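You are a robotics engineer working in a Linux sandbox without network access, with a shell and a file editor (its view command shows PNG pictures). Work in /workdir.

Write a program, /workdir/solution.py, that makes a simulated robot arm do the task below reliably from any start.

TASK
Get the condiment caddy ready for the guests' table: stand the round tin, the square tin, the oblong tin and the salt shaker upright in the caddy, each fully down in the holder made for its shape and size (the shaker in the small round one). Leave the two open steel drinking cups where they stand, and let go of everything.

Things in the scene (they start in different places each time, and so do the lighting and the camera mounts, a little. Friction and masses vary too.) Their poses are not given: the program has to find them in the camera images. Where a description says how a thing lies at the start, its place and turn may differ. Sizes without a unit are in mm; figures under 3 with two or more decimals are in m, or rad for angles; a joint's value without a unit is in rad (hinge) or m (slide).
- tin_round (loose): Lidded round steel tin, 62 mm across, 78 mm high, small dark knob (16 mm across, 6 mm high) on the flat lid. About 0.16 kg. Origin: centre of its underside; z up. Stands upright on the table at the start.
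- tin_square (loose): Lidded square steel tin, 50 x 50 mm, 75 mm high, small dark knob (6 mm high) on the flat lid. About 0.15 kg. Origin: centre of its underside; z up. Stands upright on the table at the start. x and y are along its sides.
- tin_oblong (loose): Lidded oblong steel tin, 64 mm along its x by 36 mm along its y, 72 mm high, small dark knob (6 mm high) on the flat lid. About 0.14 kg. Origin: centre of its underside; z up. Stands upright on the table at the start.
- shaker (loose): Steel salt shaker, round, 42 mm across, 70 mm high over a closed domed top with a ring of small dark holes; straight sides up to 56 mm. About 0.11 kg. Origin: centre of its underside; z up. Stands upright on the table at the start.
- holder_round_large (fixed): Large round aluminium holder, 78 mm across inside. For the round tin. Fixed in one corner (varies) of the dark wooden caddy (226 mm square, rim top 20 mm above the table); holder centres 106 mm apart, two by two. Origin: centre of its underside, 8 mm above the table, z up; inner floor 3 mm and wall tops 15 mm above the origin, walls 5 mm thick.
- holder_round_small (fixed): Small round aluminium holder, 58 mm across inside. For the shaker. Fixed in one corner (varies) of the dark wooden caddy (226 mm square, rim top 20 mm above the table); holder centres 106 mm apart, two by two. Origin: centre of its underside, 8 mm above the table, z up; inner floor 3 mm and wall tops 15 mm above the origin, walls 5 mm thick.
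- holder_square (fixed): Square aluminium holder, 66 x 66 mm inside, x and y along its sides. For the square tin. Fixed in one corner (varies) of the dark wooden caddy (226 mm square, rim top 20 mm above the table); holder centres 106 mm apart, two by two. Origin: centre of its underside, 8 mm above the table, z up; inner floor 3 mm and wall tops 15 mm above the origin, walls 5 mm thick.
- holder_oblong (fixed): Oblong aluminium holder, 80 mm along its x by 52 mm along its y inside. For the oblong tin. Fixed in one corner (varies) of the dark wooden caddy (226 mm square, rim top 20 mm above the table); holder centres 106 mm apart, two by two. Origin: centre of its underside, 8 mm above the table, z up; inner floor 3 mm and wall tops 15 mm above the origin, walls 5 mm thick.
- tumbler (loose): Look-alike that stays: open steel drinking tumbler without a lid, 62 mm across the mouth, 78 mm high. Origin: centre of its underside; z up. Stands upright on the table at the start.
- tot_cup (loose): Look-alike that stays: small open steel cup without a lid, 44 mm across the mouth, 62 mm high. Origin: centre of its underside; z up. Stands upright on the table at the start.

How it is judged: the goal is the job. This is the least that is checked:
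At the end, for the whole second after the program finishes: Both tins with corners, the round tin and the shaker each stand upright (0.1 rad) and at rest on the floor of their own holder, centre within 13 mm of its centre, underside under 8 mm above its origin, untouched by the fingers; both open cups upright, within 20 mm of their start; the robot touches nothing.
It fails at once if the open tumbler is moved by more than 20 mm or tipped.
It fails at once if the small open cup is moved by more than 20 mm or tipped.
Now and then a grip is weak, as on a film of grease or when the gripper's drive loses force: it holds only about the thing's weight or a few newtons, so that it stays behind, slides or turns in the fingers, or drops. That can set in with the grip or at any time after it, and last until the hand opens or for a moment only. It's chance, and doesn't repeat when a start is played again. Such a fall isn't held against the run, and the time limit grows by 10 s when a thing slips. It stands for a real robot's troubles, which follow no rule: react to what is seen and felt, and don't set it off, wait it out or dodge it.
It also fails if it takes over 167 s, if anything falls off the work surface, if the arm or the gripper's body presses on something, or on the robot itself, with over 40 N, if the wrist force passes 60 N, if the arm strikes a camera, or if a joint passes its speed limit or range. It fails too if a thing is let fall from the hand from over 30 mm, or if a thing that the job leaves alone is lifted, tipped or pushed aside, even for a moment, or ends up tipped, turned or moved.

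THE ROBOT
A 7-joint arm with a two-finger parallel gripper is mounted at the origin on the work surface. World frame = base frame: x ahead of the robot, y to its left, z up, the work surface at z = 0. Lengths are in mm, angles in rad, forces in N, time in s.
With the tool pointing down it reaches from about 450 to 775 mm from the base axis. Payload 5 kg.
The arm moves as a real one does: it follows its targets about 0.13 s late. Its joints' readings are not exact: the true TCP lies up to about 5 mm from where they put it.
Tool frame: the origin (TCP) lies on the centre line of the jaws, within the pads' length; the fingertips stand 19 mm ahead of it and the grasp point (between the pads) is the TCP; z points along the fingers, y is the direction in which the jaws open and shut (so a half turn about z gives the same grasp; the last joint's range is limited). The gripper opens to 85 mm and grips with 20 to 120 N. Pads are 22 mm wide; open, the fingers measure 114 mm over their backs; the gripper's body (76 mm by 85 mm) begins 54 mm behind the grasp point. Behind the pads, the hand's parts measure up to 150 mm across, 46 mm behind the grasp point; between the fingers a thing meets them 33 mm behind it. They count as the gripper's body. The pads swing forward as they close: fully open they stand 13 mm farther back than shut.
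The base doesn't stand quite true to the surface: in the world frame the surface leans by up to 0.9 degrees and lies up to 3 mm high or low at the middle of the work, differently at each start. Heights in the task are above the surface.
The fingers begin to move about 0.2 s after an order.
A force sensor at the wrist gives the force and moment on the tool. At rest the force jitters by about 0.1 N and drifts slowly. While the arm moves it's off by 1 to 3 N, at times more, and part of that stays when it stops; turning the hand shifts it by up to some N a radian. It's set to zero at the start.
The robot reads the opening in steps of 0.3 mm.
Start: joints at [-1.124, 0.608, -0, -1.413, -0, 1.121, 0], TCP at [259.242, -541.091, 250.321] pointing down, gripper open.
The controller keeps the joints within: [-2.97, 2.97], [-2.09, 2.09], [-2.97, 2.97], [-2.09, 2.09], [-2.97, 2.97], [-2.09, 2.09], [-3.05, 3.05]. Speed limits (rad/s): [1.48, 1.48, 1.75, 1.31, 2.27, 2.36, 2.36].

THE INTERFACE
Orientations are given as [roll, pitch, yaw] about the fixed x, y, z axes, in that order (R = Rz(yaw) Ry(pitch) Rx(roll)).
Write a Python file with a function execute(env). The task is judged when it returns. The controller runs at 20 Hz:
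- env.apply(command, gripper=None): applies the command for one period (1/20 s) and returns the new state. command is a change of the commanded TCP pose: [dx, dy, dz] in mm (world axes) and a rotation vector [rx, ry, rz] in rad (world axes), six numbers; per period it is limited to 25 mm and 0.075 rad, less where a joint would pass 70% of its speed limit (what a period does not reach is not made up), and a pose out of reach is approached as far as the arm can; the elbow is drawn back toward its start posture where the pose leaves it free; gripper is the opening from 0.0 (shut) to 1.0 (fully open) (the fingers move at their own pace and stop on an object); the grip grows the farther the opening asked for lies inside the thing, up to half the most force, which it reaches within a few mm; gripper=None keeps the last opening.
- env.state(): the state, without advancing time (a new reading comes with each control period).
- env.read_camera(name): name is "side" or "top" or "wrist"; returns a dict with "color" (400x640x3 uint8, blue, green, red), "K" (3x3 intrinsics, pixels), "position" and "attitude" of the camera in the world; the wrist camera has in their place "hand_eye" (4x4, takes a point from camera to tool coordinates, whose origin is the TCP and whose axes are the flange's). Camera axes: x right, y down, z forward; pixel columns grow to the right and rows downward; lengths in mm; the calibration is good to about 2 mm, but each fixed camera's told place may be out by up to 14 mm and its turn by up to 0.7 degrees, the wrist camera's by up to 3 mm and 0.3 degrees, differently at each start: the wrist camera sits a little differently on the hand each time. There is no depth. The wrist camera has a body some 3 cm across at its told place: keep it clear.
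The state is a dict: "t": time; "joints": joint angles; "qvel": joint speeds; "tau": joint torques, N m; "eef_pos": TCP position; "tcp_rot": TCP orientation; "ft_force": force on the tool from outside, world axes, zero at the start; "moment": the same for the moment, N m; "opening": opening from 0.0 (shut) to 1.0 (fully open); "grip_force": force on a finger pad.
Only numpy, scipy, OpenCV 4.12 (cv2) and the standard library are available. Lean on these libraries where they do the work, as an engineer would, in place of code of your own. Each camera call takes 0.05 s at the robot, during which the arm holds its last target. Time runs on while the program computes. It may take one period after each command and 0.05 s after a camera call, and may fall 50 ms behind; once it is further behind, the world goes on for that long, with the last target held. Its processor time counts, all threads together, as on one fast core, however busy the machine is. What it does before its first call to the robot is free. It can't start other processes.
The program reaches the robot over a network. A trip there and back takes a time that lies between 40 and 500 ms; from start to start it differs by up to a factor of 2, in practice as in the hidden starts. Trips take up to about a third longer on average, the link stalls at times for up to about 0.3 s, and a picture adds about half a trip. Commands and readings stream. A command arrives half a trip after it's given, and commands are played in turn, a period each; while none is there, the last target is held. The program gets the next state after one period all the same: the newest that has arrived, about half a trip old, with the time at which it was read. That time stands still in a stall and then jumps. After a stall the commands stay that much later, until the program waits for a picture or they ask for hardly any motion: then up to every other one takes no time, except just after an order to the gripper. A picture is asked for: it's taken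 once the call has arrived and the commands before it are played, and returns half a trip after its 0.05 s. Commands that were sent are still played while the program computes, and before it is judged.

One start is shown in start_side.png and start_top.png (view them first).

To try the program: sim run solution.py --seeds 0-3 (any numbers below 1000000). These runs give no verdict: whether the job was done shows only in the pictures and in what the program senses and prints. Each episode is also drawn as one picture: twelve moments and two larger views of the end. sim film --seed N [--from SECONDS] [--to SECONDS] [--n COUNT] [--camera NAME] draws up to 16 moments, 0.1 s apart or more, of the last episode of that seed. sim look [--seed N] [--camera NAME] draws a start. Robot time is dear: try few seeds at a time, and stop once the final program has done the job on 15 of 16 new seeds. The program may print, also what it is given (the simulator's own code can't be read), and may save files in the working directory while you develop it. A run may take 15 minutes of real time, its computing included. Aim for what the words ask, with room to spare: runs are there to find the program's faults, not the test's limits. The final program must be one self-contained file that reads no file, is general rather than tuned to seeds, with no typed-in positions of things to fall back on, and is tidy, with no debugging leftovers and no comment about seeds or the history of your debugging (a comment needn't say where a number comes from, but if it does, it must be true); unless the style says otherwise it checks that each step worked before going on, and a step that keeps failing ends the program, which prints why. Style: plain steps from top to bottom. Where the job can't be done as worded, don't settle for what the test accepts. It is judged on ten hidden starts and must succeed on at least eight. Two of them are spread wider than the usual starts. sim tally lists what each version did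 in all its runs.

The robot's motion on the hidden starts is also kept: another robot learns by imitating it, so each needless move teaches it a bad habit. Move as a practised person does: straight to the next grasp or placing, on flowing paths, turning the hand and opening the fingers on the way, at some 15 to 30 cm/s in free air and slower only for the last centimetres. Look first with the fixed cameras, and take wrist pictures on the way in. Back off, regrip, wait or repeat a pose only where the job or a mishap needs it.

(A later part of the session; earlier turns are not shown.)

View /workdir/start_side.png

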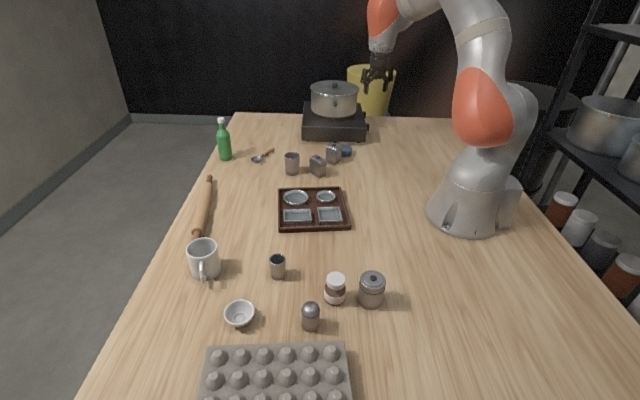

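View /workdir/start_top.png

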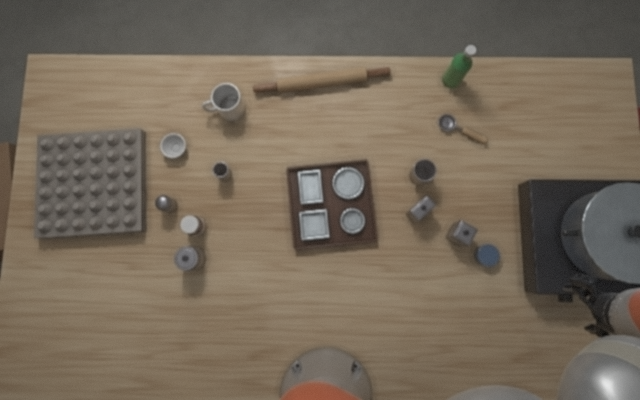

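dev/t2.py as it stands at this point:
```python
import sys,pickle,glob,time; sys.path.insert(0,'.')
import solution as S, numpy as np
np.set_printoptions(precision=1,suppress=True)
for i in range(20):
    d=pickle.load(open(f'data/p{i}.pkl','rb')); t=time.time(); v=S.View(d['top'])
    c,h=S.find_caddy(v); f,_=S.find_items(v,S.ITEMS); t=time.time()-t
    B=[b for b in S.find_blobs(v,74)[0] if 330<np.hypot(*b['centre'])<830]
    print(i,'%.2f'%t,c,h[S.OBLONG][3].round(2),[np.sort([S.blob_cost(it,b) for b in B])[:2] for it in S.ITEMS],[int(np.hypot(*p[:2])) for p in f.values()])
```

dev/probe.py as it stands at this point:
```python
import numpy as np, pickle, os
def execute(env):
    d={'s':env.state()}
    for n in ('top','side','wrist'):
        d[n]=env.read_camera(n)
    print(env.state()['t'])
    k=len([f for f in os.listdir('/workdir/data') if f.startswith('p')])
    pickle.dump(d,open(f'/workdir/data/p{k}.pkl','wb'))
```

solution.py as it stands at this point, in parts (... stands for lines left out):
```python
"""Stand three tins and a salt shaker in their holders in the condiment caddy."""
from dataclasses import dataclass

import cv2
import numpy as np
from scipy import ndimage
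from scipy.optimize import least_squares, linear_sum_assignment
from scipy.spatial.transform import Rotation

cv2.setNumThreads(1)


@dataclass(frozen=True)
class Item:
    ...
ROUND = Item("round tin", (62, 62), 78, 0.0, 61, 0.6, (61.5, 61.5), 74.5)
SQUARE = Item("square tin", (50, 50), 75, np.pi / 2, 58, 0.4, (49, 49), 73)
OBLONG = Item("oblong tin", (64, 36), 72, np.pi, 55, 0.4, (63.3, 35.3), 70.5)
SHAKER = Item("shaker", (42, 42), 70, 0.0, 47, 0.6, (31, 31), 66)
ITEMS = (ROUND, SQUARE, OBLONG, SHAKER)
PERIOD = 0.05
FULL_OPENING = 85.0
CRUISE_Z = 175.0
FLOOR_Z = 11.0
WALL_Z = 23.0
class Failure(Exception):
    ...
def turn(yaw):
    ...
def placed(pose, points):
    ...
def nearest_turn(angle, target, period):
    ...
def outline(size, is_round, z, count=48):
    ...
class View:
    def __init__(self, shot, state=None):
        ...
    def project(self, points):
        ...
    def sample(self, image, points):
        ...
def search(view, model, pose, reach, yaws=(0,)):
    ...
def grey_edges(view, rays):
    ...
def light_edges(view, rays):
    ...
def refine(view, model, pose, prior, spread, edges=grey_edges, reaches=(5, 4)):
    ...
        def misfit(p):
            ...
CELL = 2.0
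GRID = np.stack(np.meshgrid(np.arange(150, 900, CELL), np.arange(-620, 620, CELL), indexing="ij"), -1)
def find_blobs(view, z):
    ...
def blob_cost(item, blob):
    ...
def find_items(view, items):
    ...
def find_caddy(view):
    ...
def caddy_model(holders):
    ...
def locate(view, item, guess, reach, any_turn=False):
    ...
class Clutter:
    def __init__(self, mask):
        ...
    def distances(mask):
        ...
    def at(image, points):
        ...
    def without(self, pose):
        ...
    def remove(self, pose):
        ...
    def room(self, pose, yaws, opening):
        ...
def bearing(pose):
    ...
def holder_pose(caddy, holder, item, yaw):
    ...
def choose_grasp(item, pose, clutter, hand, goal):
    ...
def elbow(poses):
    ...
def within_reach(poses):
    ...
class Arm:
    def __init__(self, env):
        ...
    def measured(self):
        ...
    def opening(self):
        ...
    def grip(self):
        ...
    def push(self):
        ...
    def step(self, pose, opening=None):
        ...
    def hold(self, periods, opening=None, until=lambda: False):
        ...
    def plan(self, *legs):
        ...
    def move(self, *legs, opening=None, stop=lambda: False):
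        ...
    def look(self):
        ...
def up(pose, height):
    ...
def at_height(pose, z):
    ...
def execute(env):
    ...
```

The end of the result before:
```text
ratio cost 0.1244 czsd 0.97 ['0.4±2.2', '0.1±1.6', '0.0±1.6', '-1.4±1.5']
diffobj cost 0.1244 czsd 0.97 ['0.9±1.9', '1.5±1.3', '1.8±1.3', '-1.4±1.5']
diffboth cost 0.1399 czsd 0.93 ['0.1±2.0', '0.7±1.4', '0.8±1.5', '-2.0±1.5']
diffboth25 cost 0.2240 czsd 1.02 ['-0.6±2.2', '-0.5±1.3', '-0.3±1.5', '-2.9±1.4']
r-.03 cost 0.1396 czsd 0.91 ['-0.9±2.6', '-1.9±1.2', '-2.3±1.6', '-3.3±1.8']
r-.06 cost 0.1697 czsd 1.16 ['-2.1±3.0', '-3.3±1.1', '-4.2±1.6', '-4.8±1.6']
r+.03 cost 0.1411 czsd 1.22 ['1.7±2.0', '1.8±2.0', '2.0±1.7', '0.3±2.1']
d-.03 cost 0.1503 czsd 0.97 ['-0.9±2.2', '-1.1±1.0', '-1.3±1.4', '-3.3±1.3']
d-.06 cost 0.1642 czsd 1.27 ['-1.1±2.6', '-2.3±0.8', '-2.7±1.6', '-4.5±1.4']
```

```bash
cd /workdir; python3 -c "
import pickle,glob,numpy as np
for f in sorted(glob.glob('data/r_*')):
  L=pickle.load(open(f,'rb')); S=[s for c,g,s in L['log']]
  G=np.array([s['grip_force'] for s in S]); on=np.flatnonzero(np.diff(np.r_[0,G>0.05,0]))
  print(f,[(round(S[a]['t'],1),round(S[b-1]['t'],1),G[a+3:b-2].min().round(1) if b-a>6 else None, np.median(G[a:b]).round(1)) for a,b in on.reshape(-1,2)])
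" | sed 's/np.float64//g'; sim tally
python3 -c "
import pickle,solution as S,numpy as np,cv2
I=[]
for k in (18,14,6,4):
  d=pickle.load(open(f'data/p{k}.pkl','rb')); v=S.View(d['top'])
  P=np.dstack([S.GRID,np.full(S.GRID.shape[:2],23)])
  I.append(np.hstack([np.nan_to_num(x)[100:300,200:420] for x in (v.sample(v.grey,P)*180+30,(v.sample(v.light,P)-3)*100)]))
cv2.imwrite('m1.png',cv2.resize(np.vstack([np.hstack(I[:2]),np.hstack(I[2:])]).clip(0,255).astype(np.uint8),None,fx=1.8,fy=1.8))"
```

View /workdir/m1.png

```text
data/r_2969_183.pkl [(3.6, 9.0, (9.7), (9.7)), (12.8, 18.1, (7.3), (7.3)), (21.5, 26.0, (9.4), (9.5)), (29.6, 34.9, (9.1), (9.1))]
data/r_3231_12.pkl [(4.2, 9.8, (5.3), (6.4)), (13.5, 19.9, (7.5), (7.6)), (23.4, 28.8, (6.3), (6.5)), (32.8, 39.0, (7.2), (7.2))]
data/r_3235_15.pkl [(3.8, 9.8, (7.2), (7.3)), (13.3, 17.9, (6.1), (6.3)), (21.7, 27.6, (7.7), (7.8)), (31.5, 37.2, (7.7), (7.8))]
data/r_3248_36.pkl [(4.6, 10.4, (8.1), (8.1)), (13.9, 19.3, (12.2), (12.2)), (23.2, 30.0, (9.6), (9.7)), (34.8, 40.7, (9.3), (9.4))]
data/r_3251_105.pkl [(4.0, 16.5, (0.2), (53.8)), (21.8, 33.4, (0.6), (55.3)), (40.0, 51.4, (0.1), (24.5))]
data/r_3257_102.pkl [(4.2, 11.9, (9.5), (9.5)), (18.2, 25.8, (11.6), (11.6)), (31.1, 39.3, (9.3), (9.3)), (44.2, 52.5, (10.1), (10.2))]
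data/r_3525_130.pkl [(4.2, 10.7, (6.1), (6.3)), (14.3, 20.0, (5.7), (5.8)), (23.3, 28.9, (7.0), (7.0)), (33.3, 38.5, (7.3), (7.4))]
data/r_3608_82.pkl [(4.6, 9.9, (7.2), (7.2)), (13.1, 17.8, (5.8), (6.9)), (21.4, 26.7, (7.1), (7.2)), (30.4, 34.9, (6.4), (6.5))]
version 1, dev/probe.py: 2 runs, on seeds 0-1; peak wrist force 0 N, highest fall 0 mm, largest shift of a thing to be left alone 0 mm
version 2, dev/probe.py: 18 runs, on seeds 2-19; peak wrist force 0 N, highest fall 0 mm, largest shift of a thing to be left alone 0 mm
version 3, dev/survey.py: 3 runs, on seeds 1-3; peak wrist force 2 N, highest fall 0 mm, largest shift of a thing to be left alone 0 mm
version 4, dev/logged.py: 2 runs, on seeds 1-2; peak wrist force 61 N, highest fall 0 mm, largest shift of a thing to be left alone 0 mm
version 5, dev/logged.py: 1 runs, on seeds 1; peak wrist force 62 N, highest fall 0 mm, largest shift of a thing to be left alone 0 mm
version 6, dev/logged.py: 3 runs, on seeds 2-4; peak wrist force 75 N, highest fall 0 mm, largest shift of a thing to be left alone 0 mm
version 7, dev/logged.py: 6 runs, on seeds 3-8; peak wrist force 42 N, highest fall 0 mm, largest shift of a thing to be left alone 0 mm
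The program as it stands hasn't run.
```

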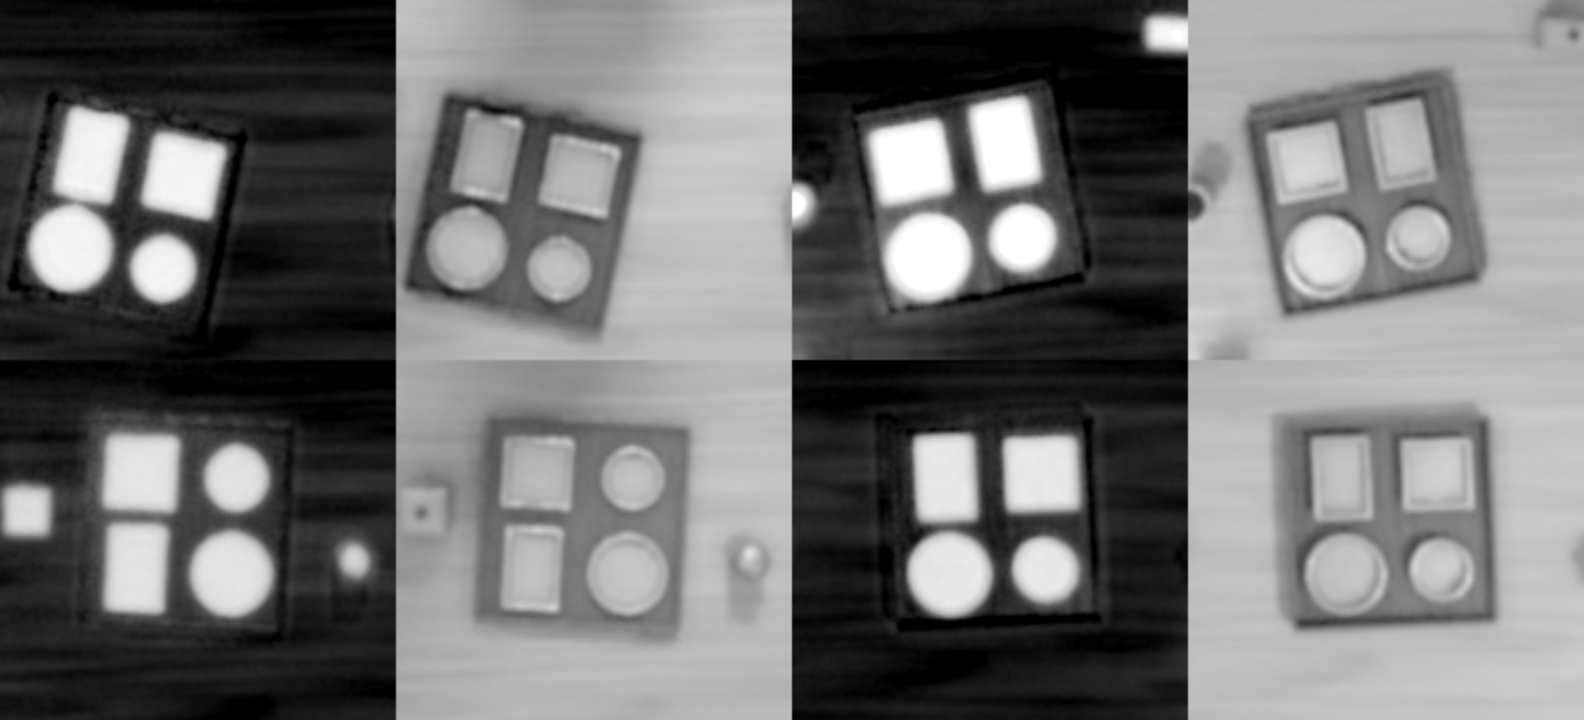

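```bash
cd /workdir; mkdir -p looks; time (for s in $(seq 100 219); do f=$(sim look --seed $s --camera top | awk '{print $2}'); mv $f looks/$s.png; done); ls looks | wc -l; python3 -c "
import pickle,numpy as np
T=[pickle.load(open(f'data/p{i}.pkl','rb'))['top'] for i in range(20)]
for k in ('position','attitude'): print(np.mean([t[k] for t in T],0),np.std([t[k] for t in T],0))"
```

```text
120
[ 332.78179757    1.30270026 1186.36327032] [17.1077494  11.83357327  8.81116265]
[-2.98781357  0.00311614 -1.56552324] [0.01701243 0.01457846 0.01867669]

real	3m0.384s
user	0m2.972s
sys	0m0.882s
```

```bash
cd /workdir; cp solution.py dev/v2.py; cat > solution.py <<'E'
"""Stand three tins and a salt shaker in their holders in the condiment caddy.

The top camera gives rough places; one wrist picture above each thing and one
above its holder give exact ones. Steel tops are found by being grey where the
wood is brown. Things are held lightly and set down by touch.

A pose is [x, y, z, yaw] in mm and rad; the hand always points down.
"""
from dataclasses import dataclass
from itertools import combinations

import cv2
import numpy as np
from scipy import ndimage
from scipy.optimize import least_squares, linear_sum_assignment
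from scipy.spatial.transform import Rotation

cv2.setNumThreads(1)


@dataclass(frozen=True)
class Item:
    name: str
    size: tuple      # along its x and y; the jaws close along y
    period: float    # turn after which it looks the same; 0 if round
    grip_z: float    # height of the grasp point above its underside
    squeeze: float   # how far inside it the jaws are sent, for a grip of some 8 N
    top: tuple       # size of its grey top as seen from above
    top_z: float     # height of that outline


ROUND = Item("round tin", (62, 62), 0.0, 61, 0.6, (61.5, 61.5), 74.5)
SQUARE = Item("square tin", (50, 50), np.pi / 2, 58, 0.4, (49, 49), 73.5)
OBLONG = Item("oblong tin", (64, 36), np.pi, 55, 0.4, (63.3, 35.3), 71.3)
SHAKER = Item("shaker", (42, 42), 0.0, 47, 0.6, (31, 31), 66)
ITEMS = (ROUND, SQUARE, OBLONG, SHAKER)

PERIOD = 0.05
FULL_OPENING = 85.0
FINGER_GAP = 9.0      # room on each side of a thing as the fingers come down
FAST, BRISK, SLOW = 280.0, 200.0, 75.0
CLEAR_Z = 135.0       # with the TCP this high the fingertips pass over everything
LOOK_Z = 160.0
SURVEY_Z = 255.0
CARRY = 118.0         # underside of a carried thing above the table
FLOOR_Z, WALL_Z = 11.0, 23.0   # holders' floors and wall tops above the table
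ATTEMPTS = 4

# Cells of the overhead map; it covers the table within the arm's reach.
CELL = 2.0
GRID = np.stack(np.meshgrid(np.arange(150, 900, CELL), np.arange(-620, 620, CELL), indexing="ij"), -1)
GRID_RADIUS = np.linalg.norm(GRID, axis=2)


class Failure(Exception):
    """A step that keeps failing; the text says why."""


# ---------------------------------------------------------------- geometry

def turn(yaw):
    c, s = np.cos(yaw), np.sin(yaw)
    return np.array([[c, -s, 0], [s, c, 0], [0, 0, 1]])


def placed(pose, points):
    """World coordinates of points given in the frame of a pose."""
    return points @ turn(pose[3]).T + pose[:3]


def up(pose, height):
    return pose + [0, 0, height, 0]


def at_height(pose, z):
    return np.r_[pose[:2], z, pose[3]]


def distance(a, b):
    return np.linalg.norm(a[..., :2] - b[..., :2], axis=-1)


def bearing(pose):
    return np.arctan2(pose[..., 1], pose[..., 0])


def nearest_turn(yaw, target, period):
    """Of all the yaws that look like `yaw`, the one nearest to `target`."""
    return target if period == 0 else yaw + period * np.round((target - yaw) / period)


def outline(size, is_round, z, count=48):
    """Points and outward normals of a level circle or rectangle."""
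    a, b = np.array(size) / 2
    if is_round:
        angles = np.arange(count) * 2 * np.pi / count
        normals = np.c_[np.cos(angles), np.sin(angles), np.zeros(count)]
        return normals * a + [0, 0, z], normals
    side = np.array([[1, s, 0] for s in np.linspace(-0.8, 0.8, count // 4)])
    quarters = [turn(k * np.pi / 2) for k in range(4)]
    points = np.vstack([side @ q.T for q in quarters]) * [a, b, 1] + [0, 0, z]
    return points, np.repeat([q[:, 0] for q in quarters], len(side), axis=0)


def top_outline(item):
    return outline(item.top, item.period == 0, item.top_z)


def holder_outline(item, holder):
    """Outer edge of the holder's wall tops in the caddy's frame (8 mm play, 5 mm wall)."""
    points, normals = outline(np.add(item.size, 26), item.period == 0, WALL_Z, 40)
    return placed(holder, points), normals @ turn(holder[3]).T


# ------------------------------------------------------------------ vision

class View:
    """A picture with its camera's pose. Wrist pictures need the robot's state."""

    def __init__(self, shot, state=None):
        self.K = shot["K"]
        if state is None:
            self.R = Rotation.from_euler("xyz", shot["attitude"]).as_matrix()
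            self.origin = np.asarray(shot["position"])
        else:
            tool = Rotation.from_euler("xyz", state["tcp_rot"]).as_matrix()
            self.R = tool @ shot["hand_eye"][:3, :3]
            self.origin = state["eef_pos"] + tool @ shot["hand_eye"][:3, 3]
        colour = shot["color"].astype(np.float32) + 5
        blue, _, red = cv2.split(cv2.GaussianBlur(colour, (0, 0), 0.6 if state is None else 1.2))
        brown = cv2.log(red / blue)
        wood = float(np.clip(np.percentile(brown[60:240:4, 100:540:4], 60), 0.2, 0.45))
        self.grey = 1 - brown / wood    # 0 on wood, lit or shaded, and 1 on steel tops
        self.tint = blue - red          # its edges don't shift with brightness
        self.light = cv2.log(cv2.GaussianBlur(colour[..., 1], (0, 0), 0.7))

    def project(self, points):
        q = (points - self.origin) @ (self.R @ self.K.T)
        return q[..., :2] / q[..., 2:]

    def sample(self, image, points):
        """Values of `image` at rows of world points; NaN outside the picture."""
        pixels = self.project(points).astype(np.float32)
        return cv2.remap(image, pixels, None, cv2.INTER_LINEAR, borderValue=np.nan)

    def overhead(self, image, z):
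        """`image` on the map's cells, true to scale at height z."""
        return np.nan_to_num(self.sample(image, np.dstack([GRID, np.full(GRID.shape[:2], z)])))


def step_across(view, image, model, pose, shifts, gap):
    """For each shift of the pose: `image` just inside the outline less just outside it."""
    points, normals = model
    inside, outside = (view.sample(image, placed(pose, points + d * normals) + shifts[:, None]) for d in (-gap, gap))
    return np.nan_to_num(inside - outside)


def shifts_within(reach, step=2.5):
    steps = step * np.arange(-(reach // step), reach // step + 1)
    shifts = np.stack(np.meshgrid(steps, steps, [0.0]), -1).reshape(-1, 3)
    return shifts[np.linalg.norm(shifts, axis=1) <= reach]


def match_top(view, item, guess, reach, any_turn=False, avoid=()):
    """The pose near `guess` that looks most like the item's top, and a score of up to 1."""
    shifts = shifts_within(reach)
    for other in avoid:
        shifts = shifts[distance(guess[:3] + shifts, other) > 30]
    if item is SHAKER:    # the dome is bright in the middle and dark at the rim
        mark = step_across(view, view.light, outline((26, 26), True, 64, 12), guess, shifts, 6).mean(1)
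    else:                 # the knob is darker than the lid all round
        knob = outline((15, 15), True, item.top_z + 8, 12)
        mark = -np.sort(step_across(view, view.light, knob, guess, shifts, 3.5), axis=1)[:, 3:].mean(1)
    scores = 0.4 * np.clip(mark / 0.4, -1, 1) - 0.08 * (np.linalg.norm(shifts, axis=1) / reach) ** 2
    likely = np.argsort(scores)[-400:]
    shifts, scores = shifts[likely], scores[likely]
    grey = view.grey.clip(0, 1)
    best = (guess, -np.inf)
    for yaw in np.arange(0, item.period - 0.01, np.pi / 24) if any_turn and item.period else [0]:
        pose = guess + [0, 0, 0, yaw]
        total = scores + 0.6 * step_across(view, grey, top_outline(item), pose, shifts, 3).mean(1)
        if total.max() > best[1]:
            best = (pose + np.r_[shifts[total.argmax()], 0], total.max())
    return best


def grey_edges(view, rays):
    """Where along each ray grey gives way to wood, and whether it does."""
    grey, tint = view.sample(view.grey, rays), view.sample(view.tint, rays)
    middle = (tint[:, :4] + tint[:, -4:]).mean(1, keepdims=True) / 2
    edge = np.minimum((tint > middle).sum(1), rays.shape[1] - 1)
    return edge, (grey[:, :4] - grey[:, -4:]).mean(1) > 0.4


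def light_edges(view, rays):
    """Where along each ray the brightness changes most, and whether that is inside the ray."""
    edge = np.nan_to_num(abs(np.gradient(view.sample(view.light, rays), axis=1))).argmax(1)
    return edge, (edge > 0) & (edge < rays.shape[1] - 1)


def fit_outline(view, model, pose, prior, spread, find_edges=grey_edges, reaches=(5, 4)):
    """Fit an outline to the picture's edges. Returns the pose and the share of it that was seen."""
    points, normals = model
    for reach in reaches:
        rays = placed(pose, points[:, None] + np.linspace(-reach, reach, 33)[:, None] * normals[:, None])
        edge, good = find_edges(view, rays)
        seen = view.project(rays[good, edge[good]])
        tangents = np.cross([0, 0, 1], normals[good])
        along = view.project(placed(pose, points[good] + tangents)) - view.project(placed(pose, points[good]))
        across = along[:, ::-1] * [1, -1] / np.linalg.norm(along, axis=1, keepdims=True)

        def misfit(p):
            return np.r_[((view.project(placed(p, points[good])) - seen) * across).sum(1), (p - prior) / spread]

        fit = least_squares(misfit, pose, loss="soft_l1", f_scale=0.5, x_scale=[1, 1, 3, 0.02], max_nfev=25)
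        pose = fit.x
    return pose, (abs(fit.fun[:-4]) < 1.5).sum() / len(points)


def measure_item(view, item, guess, reach):
    """Exact pose of an item standing on the table, from the wrist; None if it isn't there."""
    rough, score = match_top(view, item, guess, reach)
    spread = np.array([30, 30, 8, 0.3 if item.period else 0.001])
    if item is SHAKER:    # its grey cap fades out, so the dome's rim gives the distance
        pose, _ = fit_outline(view, top_outline(item), rough, rough, spread * [1, 1, 0.01, 1])
        pose, share = fit_outline(view, outline((43.5, 43.5), True, 52), pose, rough, spread, light_edges, (4, 2.5))
    else:
        pose, share = fit_outline(view, top_outline(item), rough, rough, spread)
    return pose if score > 0.4 and share > 0.55 and abs(pose[2] - guess[2]) < 18 else None


def ring_mean(image, inner, outer):
    """Each map cell's mean of `image` between two radii in mm."""
    steps = CELL * np.arange(-(outer // CELL), outer // CELL + 1)
    radius = np.hypot(*np.meshgrid(steps, steps))
    kernel = ((radius >= inner) & (radius <= outer)).astype(np.float32)
    return cv2.filter2D(image, -1, kernel / kernel.sum())


def find_items(top):
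    """Rough poses of the four items from the top camera."""
    grey, light = top.overhead(top.grey, 74).clip(0, 1), top.overhead(top.light, 74)
    within = (GRID_RADIUS > 330) & (GRID_RADIUS < 830)

    knob = ring_mean(light, 10, 15) - ring_mean(light, 0, 4)
    knob[~within | (ring_mean(grey, 0, 15) < 0.6)] = 0
    peaks = np.argwhere((knob > 0.2) & (knob == cv2.dilate(knob, np.ones((11, 11)))))
    peaks = sorted(map(tuple, peaks), key=lambda cell: -knob[cell])[:10]
    tins = (ROUND, SQUARE, OBLONG)
    matches = [[match_top(top, tin, np.r_[GRID[cell], 0, 0], 6, any_turn=True) for cell in peaks] for tin in tins]
    scores = np.array([[score for _, score in row] for row in matches]).reshape(len(tins), -1)
    poses = {tins[i]: matches[i][j][0] for i, j in zip(*linear_sum_assignment(-scores)) if scores[i, j] > 0.45}

    # The shaker is a small grey cap with a glint, ringed by its darker rim and then by wood.
    glint = cv2.dilate(light, np.ones((11, 11))) - ring_mean(light, 15, 20)
    shaker = (ring_mean(grey, 0, 13) - ring_mean(grey, 18, 24)) * np.clip(glint / 0.7, 0, 1) * within
    if shaker.max() > 0.35:
        poses[SHAKER] = np.r_[GRID.reshape(-1, 2)[shaker.argmax()], 0, 0]

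    for item in ITEMS:
        if item not in poses:
            raise Failure(f"the top camera does not show the {item.name}")
    return poses


def find_caddy(top):
    """Rough pose of the caddy, and each item's holder in the caddy's frame."""
    steel = (top.overhead(top.grey, WALL_Z) > 0.6).astype(np.uint8)
    cores = (cv2.distanceTransform(steel, cv2.DIST_L2, 5) * CELL > 25).astype(np.uint8)
    centres = GRID[0, 0] + CELL * cv2.connectedComponentsWithStats(cores)[3][1:, ::-1]

    def off_square(four):
        sides = sorted(distance(a, b) for a, b in combinations(four, 2))
        return abs(np.subtract(sides, [106, 106, 106, 106, 150, 150])).max()

    four = min(combinations(centres, 4), key=off_square, default=None)
    if four is None or off_square(four) > 12:
        raise Failure("the top camera does not show the caddy's four holders")
    centre = np.mean(four, axis=0)
    caddy = np.r_[centre, 0, np.angle(-np.sum(((four - centre) @ [1, 1j]) ** 4)) / 4]

    def contrast(item, holder):
        return step_across(top, top.light, holder_outline(item, holder), caddy, shifts_within(2.5), 3).mean(1).max()

    corners = [(x, y) for x in (-53, 53) for y in (-53, 53)]
    options = [[max((np.r_[corner, 0, yaw] for yaw in (0, np.pi / 2)), key=lambda holder: contrast(item, holder))
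                for corner in corners] for item in ITEMS]
    scores = np.array([[contrast(item, holder) for holder in row] for item, row in zip(ITEMS, options)])
    return caddy, {ITEMS[i]: options[i][j] for i, j in zip(*linear_sum_assignment(-scores))}


# ------------------------------------------------------------------- scene

class Scene:
    """What is known of the caddy, the items and the things to keep clear of."""

    def __init__(self, top):
        self.caddy, self.holders = find_caddy(top)
        self.caddy_measured = False
        self.items = find_items(top)
        self.starts = dict(self.items)
        self.top_error = np.zeros(4)    # true places less those that the top camera gives
        self.top_caddy = self.caddy.copy()

        # Whatever is not wood is in the fingers' way; what is large or far out may be tall too.
        taken = cv2.GaussianBlur(top.overhead(top.grey, 74), (0, 0), 1.5) > 0.45
        area = ndimage.sum_labels(taken, *(labels := (ndimage.label(taken)[0],)), np.arange(labels[0].max() + 1))
        self.tall = taken & ((area[labels[0]] * CELL ** 2 > 25000) | (GRID_RADIUS > 830))
        for item, pose in self.items.items():
            taken &= ~self.footprint(item, pose, 7)
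        self.clutter = taken

    @staticmethod
    def footprint(item, pose, margin=0):
        corners = placed(pose, outline(np.add(item.size, 2 * margin), item.period == 0, 0)[0])
        cells = np.round((corners[:, :2] - GRID[0, 0]) / CELL).astype(np.int32)
        return cv2.fillConvexPoly(np.zeros(GRID.shape[:2], np.uint8), cv2.convexHull(cells[:, ::-1].copy()), 1) > 0

    def correct_top_camera(self, error):
        """Shift all that is known only from the top camera."""
        change = error * [1, 1, 0, 0] - self.top_error
        self.top_error = self.top_error + change
        for item in ITEMS:
            if self.items[item] is self.starts[item]:
                self.items[item] = self.starts[item] = self.starts[item] + change
        if not self.caddy_measured:
            self.caddy = self.caddy + change

    def measure_caddy(self, view):
        """Update the caddy's pose from a wrist picture."""
        model = [np.vstack(part) for part in zip(*(holder_outline(*pair) for pair in self.holders.items()))]
        shifts = shifts_within(8 if self.caddy_measured else 30)
        best = step_across(view, view.grey.clip(0, 1), model, self.caddy, shifts, 3).mean(1).argmax()
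        spread = np.array([1, 1, 0.5, 0.005] if self.caddy_measured else [20, 20, 5, 0.05])
        pose, share = fit_outline(view, model, self.caddy + np.r_[shifts[best], 0], self.caddy, spread)
        if share > 0.15:
            self.caddy, self.caddy_measured = pose, True
            self.correct_top_camera(pose - self.top_caddy)
        return self.caddy_measured

    def seat(self, item, yaw):
        """The item's pose in its holder, turned as little from `yaw` as the last joint allows."""
        holder = self.holders[item]
        place = placed(self.caddy, holder[:3] + [0, 0, FLOOR_Z])
        limit = 2.7 - item.period / 2
        yaw = np.clip(yaw, bearing(place) - limit, bearing(place) + limit)
        return np.r_[place, nearest_turn(self.caddy[3] + holder[3], yaw, item.period)]

    def on_caddy(self, pose):
        return abs((pose[:3] - self.caddy[:3]) @ turn(self.caddy[3]))[:2].max() < 125

    def others(self, item):
        return [pose for other, pose in self.items.items() if other is not item]

    def choose_grasp(self, item, hand_yaw):
        """The hand's yaw for taking the item, and the room this leaves beside the fingers."""
        pose = self.items[item]
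        yaws = nearest_turn(pose[3], hand_yaw, item.period) + (item.period or np.pi / 12) * np.arange(-24, 25)
        yaws = yaws[abs(yaws - bearing(pose)) < 2.2]

        taken = self.clutter.copy()
        for other in ITEMS:
            if other is not item:
                taken |= self.footprint(other, self.items[other] - self.top_error)

        def room(mask, points):
            free = cv2.distanceTransform((~mask).astype(np.uint8), cv2.DIST_L2, 3) * CELL
            spots = np.array([placed(np.r_[pose[:3], yaw] - self.top_error, points)[:, :2] for yaw in yaws])
            cells = np.moveaxis((spots - GRID[0, 0]) / CELL, -1, 0)
            return ndimage.map_coordinates(free, cells, order=0, mode="nearest").min(1)

        inner = item.size[1] / 2 + FINGER_GAP
        fingers = np.array([[x, side * (inner + y), 0] for x in (-14, 0, 14) for y in (4, 15, 26) for side in (-1, 1)])
        camera = np.array([[68, 13, 0]])
        rooms = np.minimum(room(taken, fingers), room(self.tall, camera) - 10)
        turning = abs(yaws - hand_yaw) + abs(np.array([self.seat(item, yaw)[3] for yaw in yaws]) - yaws)
        cost = turning + 0.4 * (yaws - bearing(pose) / 2) ** 2 + (np.maximum(16 - rooms, 0) / 5) ** 2
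        return yaws[cost.argmin()], rooms[cost.argmin()]


# ------------------------------------------------------------------ motion

def within_reach(poses):
    radius = np.linalg.norm(poses[:, :2], axis=1, keepdims=True)
    return np.c_[poses[:, :2] * np.clip(radius, 422, 795) / radius, poses[:, 2:]]


def elbow_angle(poses):
    """Upper arm 420 mm, forearm 400 mm; the wrist is level with the shoulder at z = 80."""
    span = poses[:, 0] ** 2 + poses[:, 1] ** 2 + (poses[:, 2] - 80) ** 2
    return np.arccos(np.clip((span - 420 ** 2 - 400 ** 2) / (2 * 420 * 400), -1, 1))


def smooth_path(start, legs):
    """One pose per period along (goal, speed) legs, with rounded corners and soft ends."""
    poses, times = [start[None]], [[0.0]]
    for goal, speed in legs:
        line = within_reach(np.linspace(poses[-1][-1], goal, 30))
        move = np.diff(line, axis=0)
        spans = np.max([np.linalg.norm(move[:, :3], axis=1) / speed,
                        abs(move[:, 3]) / 1.3,
                        abs(move[:, 3] - np.diff(bearing(line))) / 1.4,
                        abs(np.diff(elbow_angle(line))) / 0.75], axis=0)
        poses.append(line[1:])
        times.append(times[-1][-1] + np.cumsum(spans + 1e-6))
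    poses, times = np.vstack(poses), np.concatenate(times)
    window = np.hanning(11)[1:-1]
    ticks = np.arange(2 - len(window), np.ceil(times[-1] / PERIOD) + len(window)) * PERIOD
    return np.transpose([np.convolve(np.interp(ticks, times, axis), window / window.sum(), "valid") for axis in poses.T])


class Arm:
    """Streams poses to the robot and keeps the last one commanded."""

    def __init__(self, env):
        self.env = env
        self.state = env.state()
        self.pose = self.measured
        self.last_felt = 0.0    # when the pads last touched something

    @property
    def measured(self):
        return np.r_[self.state["eef_pos"], self.state["tcp_rot"][2]]

    @property
    def opening(self):
        return self.state["opening"] * FULL_OPENING

    @property
    def grip(self):
        return self.state["grip_force"]

    @property
    def push(self):
        return self.state["ft_force"][2]

    def empty(self):
        return self.state["t"] - self.last_felt > 0.12

    def take_state(self, state):
        self.state = state
        if self.grip > 0.1:
            self.last_felt = state["t"]

    def step(self, pose, opening=None):
        change = pose - self.pose
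        gripper = None if opening is None else min(opening / FULL_OPENING, 1.0)
        self.take_state(self.env.apply(np.r_[change[:3], 0, 0, change[3]], gripper))
        self.pose = pose

    def hold(self, periods, opening=None, until=lambda: False):
        for _ in range(periods):
            self.step(self.pose, opening)
            if until():
                return True
        return False

    def move(self, *legs, opening=None, stop=lambda: False):
        """Follow the legs; the fingers take `opening` once they are clear. False if stopped."""
        for pose in smooth_path(self.pose, legs):
            velocity = pose - self.pose
            self.step(pose, opening if pose[2] > CLEAR_Z - 10 else None)
            if stop():
                for share in (0.6, 0.3):
                    self.step(self.pose + share * velocity)
                return False
        return True

    def travel(self, goal, opening=None):
        """Go to a pose with an empty hand, over the tops of the things."""
        self.move((at_height(self.pose, max(self.pose[2], CLEAR_Z)), BRISK), (goal, FAST), opening=opening)

    def look(self):
        self.hold(2)
        shot = self.env.read_camera("wrist")
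        self.take_state(self.env.state())
        at_rest = abs(self.state["qvel"]).max() < 0.03
        if at_rest and np.linalg.norm(self.measured[:3] - self.pose[:3]) > 3:    # part of a command was not reached
            self.pose = np.r_[self.measured[:3], nearest_turn(self.measured[3], self.pose[3], 2 * np.pi)]
        return View(shot, self.state)


# ------------------------------------------------------------------- steps

def viewpoint(pose, z, back):
    """A hand pose from which the wrist camera sees `pose` clear of the fingers."""
    return at_height(np.r_[placed(pose, np.array([-back, 0, 0])), pose[3]], z)


def grasp(arm, item, pose):
    """Come down on the item and close lightly. If the grip is wrong, open again and return False."""
    width = item.size[1]
    hand = up(pose, item.grip_z)
    arm.move((up(hand, 55), BRISK), (up(hand, 12), BRISK), (hand, SLOW))
    for squeeze in (item.squeeze, 2 * item.squeeze):
        if arm.hold(22, width - squeeze, until=lambda: arm.grip > 3.5 and abs(arm.opening - width) < 2):
            return True
    print(f"{item.name}: bad grip ({arm.opening:.1f} mm, {arm.grip:.1f} N)")
    arm.hold(6, width + 2 * FINGER_GAP)
    return False


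def carry(arm, item, goal):
    """Lift the item and bring it above its goal. False if it left the fingers."""
    above = at_height(goal, item.grip_z + CARRY + 4)
    return arm.move((at_height(arm.pose, above[2] - 4), BRISK), (above, FAST), stop=arm.empty)


def set_down(arm, item, goal, doubt=3.0):
    """Lower the item until it touches, and let go. False if that wasn't at the expected height.

    The arm is stiff and its readings come late, so for the last `doubt` mm the
    command stays just ahead of the last height read: that bounds the force.
    """
    hand = up(goal, item.grip_z)
    unloaded = arm.push

    def touching():
        return arm.push - unloaded > 5

    arm.move((up(hand, doubt + 75), BRISK), (up(hand, doubt + 18), BRISK), (up(hand, doubt), SLOW), stop=arm.empty)
    while arm.pose[2] > hand[2] - 6 and not touching() and not arm.empty():
        arm.step(at_height(arm.pose, np.clip(arm.measured[2] - 1.6, arm.pose[2] - 0.35, arm.pose[2])))
    height = arm.measured[2] - hand[2]
    as_expected = height < doubt + 5 and (touching() or arm.empty() or height < -3)
    arm.step(at_height(arm.pose, min(arm.measured[2], arm.pose[2] + 1.6)), item.size[1] + 14)
    arm.hold(4)
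    return as_expected


def find_again(arm, scene, item, near):
    """Look for an item that got away, from above the place where it was last known."""
    guess = np.r_[near[:2], scene.caddy[2], arm.pose[3]]
    arm.travel(viewpoint(guess, SURVEY_Z, 35), item.size[1] + 2 * FINGER_GAP)
    pose, score = match_top(arm.look(), item, up(guess, 8), 110, any_turn=True, avoid=scene.others(item))
    if score < 0.4:
        raise Failure(f"the {item.name} is not standing near ({near[0]:.0f}, {near[1]:.0f}); it has probably toppled")
    scene.items[item] = up(pose, -8)


def take_off_caddy(arm, scene, item, view):
    """Stand an item that fell on the caddy, and may be leaning, back where it started."""
    pose, _ = match_top(view, item, at_height(scene.items[item], scene.caddy[2] + 17), 15, any_turn=True)
    pose = np.r_[pose[:2], scene.caddy[2] + WALL_Z - 3, nearest_turn(pose[3], arm.pose[3], item.period)]
    start = scene.starts[item]
    start = np.r_[start[:3], nearest_turn(start[3], start[3], item.period)]
    if grasp(arm, item, pose) and carry(arm, item, start) and set_down(arm, item, start, doubt=16):
        scene.items[item] = start.copy()
        return True
    return False


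def put_in_holder(arm, scene, item):
    """One try at taking the item to its holder. False leaves the hand near where it got away."""
    yaw, _ = scene.choose_grasp(item, arm.pose[3])
    guess = np.r_[scene.items[item][:3], yaw]
    arm.travel(viewpoint(guess, LOOK_Z, 15), item.size[1] + 2 * FINGER_GAP)
    view = arm.look()

    if scene.on_caddy(guess) and scene.items[item] is not scene.starts[item]:
        return take_off_caddy(arm, scene, item, view) and put_in_holder(arm, scene, item)

    pose = measure_item(view, item, guess, 40)
    if pose is None:
        print(f"{item.name}: not where it was expected")
        return False
    if scene.items[item] is scene.starts[item]:
        if not scene.caddy_measured:
            scene.correct_top_camera(scene.top_error + pose - guess)
        scene.starts[item] = pose
    scene.items[item] = pose.copy()

    if not grasp(arm, item, pose):
        return False
    if not carry(arm, item, scene.seat(item, pose[3])):
        print(f"{item.name}: slipped out of the fingers")
        return False
    if not scene.measure_caddy(arm.look()):
        raise Failure("the wrist camera does not show the holders where the top camera put them")
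    seat = scene.seat(item, arm.pose[3])
    if not set_down(arm, item, seat):
        print(f"{item.name}: did not reach the holder's floor in the fingers")
        return False
    scene.items[item] = seat
    return True


def not_seated(arm, scene):
    """Withdraw above the caddy and list the items that are not seen in their holders."""
    arm.travel(viewpoint(np.r_[scene.caddy[:3], arm.pose[3]], SURVEY_Z, 45))
    view = arm.look()
    missing = []
    for item in ITEMS:
        seat = scene.seat(item, 0)
        pose, score = match_top(view, item, seat, 25)
        if score < 0.2 or distance(pose, seat) > 13:
            missing.append(item)
    return missing


def next_item(arm, scene, items):
    """The nearest item, though one that is hemmed in waits for its neighbours to go."""
    def cost(item):
        _, room = scene.choose_grasp(item, arm.pose[3])
        return distance(scene.items[item], arm.pose) + 30 * max(12 - room, 0)
    return min(items, key=cost)


def fill_caddy(env):
    arm = Arm(env)
    scene = Scene(View(env.read_camera("top")))
    waiting = list(ITEMS)
    tries = dict.fromkeys(ITEMS, 0)
    while waiting:
        item = next_item(arm, scene, waiting)
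        while not put_in_holder(arm, scene, item):
            tries[item] += 1
            if tries[item] == ATTEMPTS:
                raise Failure(f"the {item.name} could not be seated in {ATTEMPTS} tries")
            find_again(arm, scene, item, arm.measured)
        waiting.remove(item)
    missing = not_seated(arm, scene)
    if missing:
        raise Failure("not seen in its holder at the end: " + ", ".join(item.name for item in missing))


def execute(env):
    try:
        fill_caddy(env)
        print("All four stand in their holders.")
    except Failure as reason:
        print(f"Stopped: {reason}.")
E
cat > dev/t2.py <<'E'
import sys,pickle,glob,time; sys.path.insert(0,'.')
import solution as S, numpy as np, cv2
np.set_printoptions(precision=2,suppress=True,linewidth=200)
shots=[(f'p{i}',pickle.load(open(f'data/p{i}.pkl','rb'))['top']) for i in range(20)]
K=shots[0][1]['K']
shots+=[(f[6:-4],dict(color=cv2.imread(f),K=K,position=np.array([333,0,1186.]),attitude=np.array([-2.988,0,-1.568]))) for f in sorted(glob.glob('looks/*'))]
lsa=S.linear_sum_assignment; M=[]
def spy(c):
    r=lsa(c); best=c[r].sum(); m=[]
    for i,j in zip(*r):
        d=c.copy(); d[i,j]=9; m.append(d[lsa(d)].sum()-best)
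    M.append((-c[r].max(),min(m))); return r
S.linear_sum_assignment=spy
T=[];R=[]
for n,sh in shots:
    t=time.time(); v=S.View(sh); M.clear()
    try: sc=S.Scene(v)
    except S.Failure as e: print(n,e); continue
    t=time.time()-t
    grey, light = v.overhead(v.grey, 74).clip(0, 1), v.overhead(v.light, 74); within = (S.GRID_RADIUS > 330) & (S.GRID_RADIUS < 830)
    glint = cv2.dilate(light, np.ones((11, 11))) - S.ring_mean(light, 15, 20)
    shaker = (S.ring_mean(grey, 0, 13) - S.ring_mean(grey, 18, 24)) * np.clip(glint / 0.7, 0, 1) * within
    s2=shaker[S.distance(S.GRID,sc.items[S.SHAKER])>25].max()
    rooms=[sc.choose_grasp(i,0)[1] for i in S.ITEMS]
    R.append([*M[0],*M[1],shaker.max(),shaker.max()-s2,min(rooms),t,min(np.hypot(*p[:2]) for p in sc.items.values()),max(np.hypot(*p[:2]) for p in sc.items.values())])
    if M[0][1]<.1 or M[1][1]<.12 or M[1][0]<.6 or shaker.max()-s2<.15 or min(rooms)<0: print(n,np.array(R[-1]))
    im=cv2.resize(sh['color'],None,fx=1,fy=1)
    for it,col in zip(S.ITEMS,[(0,0,255),(0,255,0),(255,0,0),(0,255,255)]):
        for P in (S.placed(sc.items[it],S.top_outline(it)[0]),S.placed(sc.caddy,S.holder_outline(it,sc.holders[it])[0])):
            for u in v.project(P)[::2]: im[int(round(u[1])),int(round(u[0]))]=col
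    im=im[95:300,130:530].copy(); cv2.putText(im,n,(0,200),0,.5,(0,0,0)); T.append(im)
R=np.array(R); print('holder score,margin | tin score,margin | shaker score,margin | room,time,rmin,rmax'); print(R.min(0),np.median(R,0),R.max(0),sep='\n')
T+=[T[0]*0]*(-len(T)%36)
for k in range(len(T)//36): cv2.imwrite(f'm{k+1}.png',np.vstack([np.hstack(T[k*36+i:k*36+i+4]) for i in range(0,36,4)]))
E
python3 dev/t2.py
```

```text
p0 [  0.52   0.55   0.54   0.1    0.62   0.31  16.11   0.17 457.91 671.31]
p1 [  0.55   0.51   0.55   0.1    0.62   0.19  15.28   0.19 597.03 733.2 ]
p2 [  0.45   0.36   0.57   0.06   0.71   0.26  15.6    0.13 512.02 701.47]
p3 [  0.54   0.52   0.54   0.12   0.71   0.37   9.1    0.14 464.33 682.91]
p4 [  0.49   0.46   0.62   0.1    0.61   0.2   16.43   0.2  543.76 653.78]
p6 [  0.44   0.43   0.52   0.09   0.55   0.24  17.19   0.13 544.06 693.48]
p8 [  0.5    0.43   0.59   0.06   0.62   0.23   0.     0.15 485.69 713.04]
p9 [  0.54   0.45   0.63   0.15   0.47   0.01  -2.36   0.13 456.04 692.4 ]
p10 [  0.43   0.47   0.48   0.12   0.66   0.33   0.     0.15 452.59 606.43]
p11 [  0.48   0.43   0.6    0.1    0.62   0.26  24.83   0.13 422.02 671.98]
p13 [  0.39   0.36   0.55   0.13   0.6    0.2   24.32   0.13 549.18 683.69]
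p14 the top camera does not show the oblong tin
p15 [  0.46   0.43   0.53   0.19   0.58   0.25   0.     0.13 540.23 721.06]
p16 [  0.53   0.47   0.62   0.09   0.68   0.21  19.1    0.13 441.64 659.03]
p17 [  0.4    0.4    0.51   0.09   0.69   0.32  26.56   0.14 463.34 618.44]
p18 [  0.55   0.51   0.56   0.09   0.72   0.27  16.43   0.13 504.21 654.41]
p19 [  0.52   0.53   0.49   0.05   0.65   0.19   9.55   0.13 514.95 706.82]
100 the top camera does not show the oblong tin
102 [  0.52   0.56   0.52   0.09   0.63   0.27  34.77   0.14 492.59 697.8 ]
103 [  0.46   0.35   0.56   0.05   0.67   0.27  15.6    0.14 497.65 724.3 ]
104 [  0.46   0.38   0.56   0.13   0.64   0.25  25.73   0.13 584.98 666.83]
105 the top camera does not show the caddy's four holders
106 [  0.55   0.51   0.66   0.11   0.65   0.17  34.38   0.13 568.1  678.62]
107 [  0.63   0.52   0.59   0.1    0.58   0.11  23.82   0.13 568.19 715.69]
111 [  0.47   0.48   0.55   0.04   0.67   0.29  16.43   0.13 501.43 611.31]
112 [  0.54   0.45   0.63   0.11   0.65   0.19  14.83   0.15 544.27 667.25]
113 [  0.46   0.52   0.52   0.1    0.64   0.24  12.04   0.14 434.37 675.82]
114 [  0.4    0.26   0.59   0.11   0.6    0.15   2.74   0.16 656.   733.  ]
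115 [  0.46   0.28   0.54   0.13   0.63   0.15  49.66   0.14 557.98 723.66]
116 the top camera does not show the oblong tin
118 [  0.43   0.39   0.49   0.02   0.7    0.33   8.22   0.17 602.71 748.41]
119 [  0.45   0.23   0.56   0.14   0.66   0.19  19.17   0.15 569.18 680.11]
121 [  0.45   0.42   0.45   0.07   0.6    0.15  24.83   0.13 523.29 635.27]
122 the top camera does not show the oblong tin
123 the top camera does not show the oblong tin
124 [  0.51   0.38   0.62   0.15   0.6    0.12  16.43   0.18 464.16 692.86]
125 [  0.35   0.34   0.53   0.19   0.61   0.29  12.86   0.17 446.6  735.4 ]
127 [  0.5    0.5    0.53   0.1    0.6    0.21  23.82   0.17 425.43 694.26]
128 [  0.5    0.44   0.54   0.11   0.57   0.16  36.36   0.17 477.3  689.28]
129 [  0.49   0.43   0.55   0.06   0.62   0.21  17.19   0.19 494.26 721.17]
130 [  0.52   0.51   0.59   0.1    0.68   0.31  24.83   0.17 440.13 607.68]
131 [  0.48   0.37   0.58   0.13   0.6    0.22   0.     0.16 629.93 684.99]
132 [  0.61   0.47   0.62   0.11   0.63   0.15  18.02   0.16 596.41 693.46]
133 [  0.38   0.42   0.49   0.1    0.65   0.37   9.55   0.16 517.07 645.74]
134 [  0.43   0.41   0.63   0.11   0.58   0.16  22.41   0.18 548.69 710.83]
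135 the top camera does not show the oblong tin
136 [  0.42   0.27   0.5    0.04   0.47   0.     0.     0.19 618.26 728.36]
137 [  0.56   0.54   0.62   0.11   0.71   0.28  18.85   0.18 516.78 676.48]
138 the top camera does not show the oblong tin
139 [  0.52   0.52   0.54   0.1    0.61   0.16  53.48   0.16 493.72 658.29]
140 [  0.51   0.42   0.6    0.1    0.64   0.16   0.     0.17 474.86 646.6 ]
141 [  0.43   0.35   0.63   0.1    0.62   0.27   0.     0.2  542.93 684.93]
142 [  0.34   0.22   0.58   0.15   0.57   0.24  14.77   0.17 607.07 721.47]
143 [  0.38   0.24   0.53   0.12   0.59   0.27  15.03   0.17 431.87 726.91]
144 [  0.43   0.38   0.46   0.11   0.41   0.01  31.46   0.18 511.86 697.2 ]
145 [  0.49   0.41   0.63   0.11   0.67   0.2    0.     0.18 408.72 704.9 ]
146 [  0.5    0.45   0.53   0.09   0.65   0.23  22.92   0.18 490.51 605.48]
148 [  0.56   0.47   0.56   0.05   0.67   0.22   1.91   0.18 519.77 641.09]
149 [  0.58   0.51   0.49   0.02   0.68   0.24   0.     0.17 497.75 675.92]
151 [  0.42   0.46   0.58   0.1    0.68   0.24   0.     0.16 500.96 615.42]
153 [  0.46   0.47   0.48   0.12   0.57   0.18  22.41   0.17 598.24 676.24]
155 [  0.54   0.37   0.63   0.11   0.67   0.23  17.19   0.18 538.68 655.23]
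157 [  0.52   0.54   0.6    0.16   0.63   0.24  15.28   0.18 488.53 720.25]
158 [  0.41   0.37   0.53   0.13   0.61   0.22   7.64   0.16 524.67 676.74]
159 [  0.54   0.48   0.55   0.06   0.69   0.27  21.08   0.17 487.65 675.82]
160 [  0.46   0.4    0.53   0.13   0.57   0.19  36.11   0.21 446.86 662.51]
161 [  0.59   0.44   0.58   0.07   0.63   0.16  17.51   0.17 455.77 675.21]
162 the top camera does not show the oblong tin
164 [  0.54   0.47   0.56   0.15   0.56   0.1    8.22   0.18 522.95 696.95]
165 [  0.45   0.41   0.51   0.19   0.58   0.25  17.19   0.2  461.35 671.72]
166 [  0.58   0.52   0.48   0.09   0.63   0.23 -10.     0.17 610.05 700.91]
168 [  0.5    0.46   0.53   0.12   0.64   0.17 -10.     0.17 441.81 680.25]
169 [  0.39   0.39   0.52   0.08   0.7    0.27  14.77   0.18 422.59 614.65]
171 [  0.36   0.35   0.52   0.13   0.53   0.21  24.65   0.17 540.47 726.25]
172 [  0.47   0.33   0.51   0.08   0.5    0.01  14.2    0.18 420.21 649.84]
173 [  0.47   0.48   0.59   0.13   0.4    0.02  18.34   0.17 526.12 649.64]
174 [  0.43   0.44   0.57   0.15   0.61   0.18  22.92   0.2  419.08 706.56]
175 [  0.61   0.52   0.58   0.16   0.69   0.21  13.69   0.21 535.84 705.01]
176 [  0.55   0.41   0.6    0.08   0.61   0.14  19.1    0.17 571.37 713.06]
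177 [  0.45   0.48   0.59   0.12   0.58   0.24   8.22   0.17 498.82 638.73]
179 [  0.55   0.52   0.54   0.04   0.61   0.2   15.86   0.17 518.93 648.02]
180 [  0.43   0.34   0.57   0.12   0.6    0.19  15.86   0.18 514.37 680.18]
181 [  0.47   0.4    0.59   0.08   0.56   0.14  26.56   0.17 451.7  657.12]
183 the top camera does not show the round tin
184 [  0.5    0.45   0.6    0.19   0.64   0.24  17.19   0.18 512.28 662.18]
185 [  0.38   0.25   0.51   0.1    0.39   0.03  31.21   0.19 490.09 675.21]
186 [  0.51   0.43   0.45   0.01   0.6    0.21 -10.     0.17 603.19 698.03]
187 [  0.47   0.36   0.59   0.13   0.65   0.21  16.68   0.19 568.89 681.02]
188 [  0.51   0.48   0.62   0.08   0.59   0.15  25.66   0.17 489.55 669.93]
189 [  0.43   0.2    0.59   0.15   0.63   0.2   21.91   0.18 499.68 744.04]
190 [  0.35   0.39   0.56   0.12   0.66   0.26  10.95   0.17 426.66 699.55]
191 [  0.43   0.31   0.54   0.19   0.56   0.14  45.73   0.18 505.64 714.7 ]
192 [  0.49   0.39   0.53   0.08   0.66   0.22 -10.     0.17 588.97 649.57]
193 [  0.49   0.47   0.52   0.15   0.63   0.33  21.01   0.17 561.   698.71]
194 [  0.48   0.36   0.58   0.1    0.61   0.18  17.19   0.18 551.39 682.86]
196 [  0.41   0.46   0.55   0.16   0.59   0.24  15.28   0.17 532.91 675.94]
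197 [  0.38   0.37   0.5    0.18   0.56   0.26  21.01   0.17 451.58 697.54]
198 [  0.46   0.45   0.63   0.12   0.52   0.15  31.39   0.18 496.08 664.94]
199 [  0.4    0.28   0.52   0.15   0.54   0.23  21.08   0.18 557.94 708.99]
200 [  0.51   0.45   0.52   0.02   0.47   0.01   0.     0.17 420.98 649.74]
202 [  0.49   0.47   0.48   0.09   0.61   0.16  10.13   0.24 524.21 625.63]
203 [  0.5    0.38   0.61   0.14   0.47   0.05  43.93   0.19 531.77 673.28]
204 [  0.54   0.45   0.64   0.11   0.74   0.25  11.46   0.17 409.22 674.68]
205 [  0.57   0.44   0.55   0.06   0.63   0.21   0.     0.18 526.94 600.69]
206 [  0.45   0.49   0.47   0.1    0.68   0.32   0.     0.18 450.52 665.87]
208 [  0.43   0.33   0.49   0.02   0.56   0.18  11.08   0.18 540.88 742.56]
209 [  0.44   0.4    0.63   0.1    0.65   0.27   0.     0.19 466.12 654.81]
210 [  0.6    0.31   0.62   0.12   0.63   0.18  20.5    0.18 463.95 624.25]
211 [  0.42   0.35   0.54   0.13   0.75   0.3   38.2    0.18 438.69 697.16]
212 the top camera does not show the round tin
213 [  0.48   0.41   0.58   0.17   0.68   0.37   9.55   0.18 488.46 711.28]
214 the top camera does not show the square tin
215 [  0.58   0.49   0.6    0.1    0.71   0.24  11.46   0.17 477.68 655.17]
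216 [  0.47   0.4    0.62   0.13   0.58   0.13  24.65   0.18 483.74 704.57]
217 the top camera does not show the square tin
218 [  0.56   0.51   0.54   0.16   0.64   0.19  19.1    0.17 500.28 712.23]
219 [  0.41   0.41   0.53   0.11   0.61   0.21  13.37   0.17 547.99 673.69]
holder score,margin | tin score,margin | shaker score,margin | room,time,rmin,rmax
[  0.34   0.2    0.45   0.01   0.39   0.   -10.     0.13 399.64 600.69]
[  0.49   0.44   0.58   0.12   0.63   0.21  16.43   0.17 502.43 678.62]
[  0.63   0.56   0.68   0.19   0.75   0.37  53.48   0.24 656.   748.41]
```

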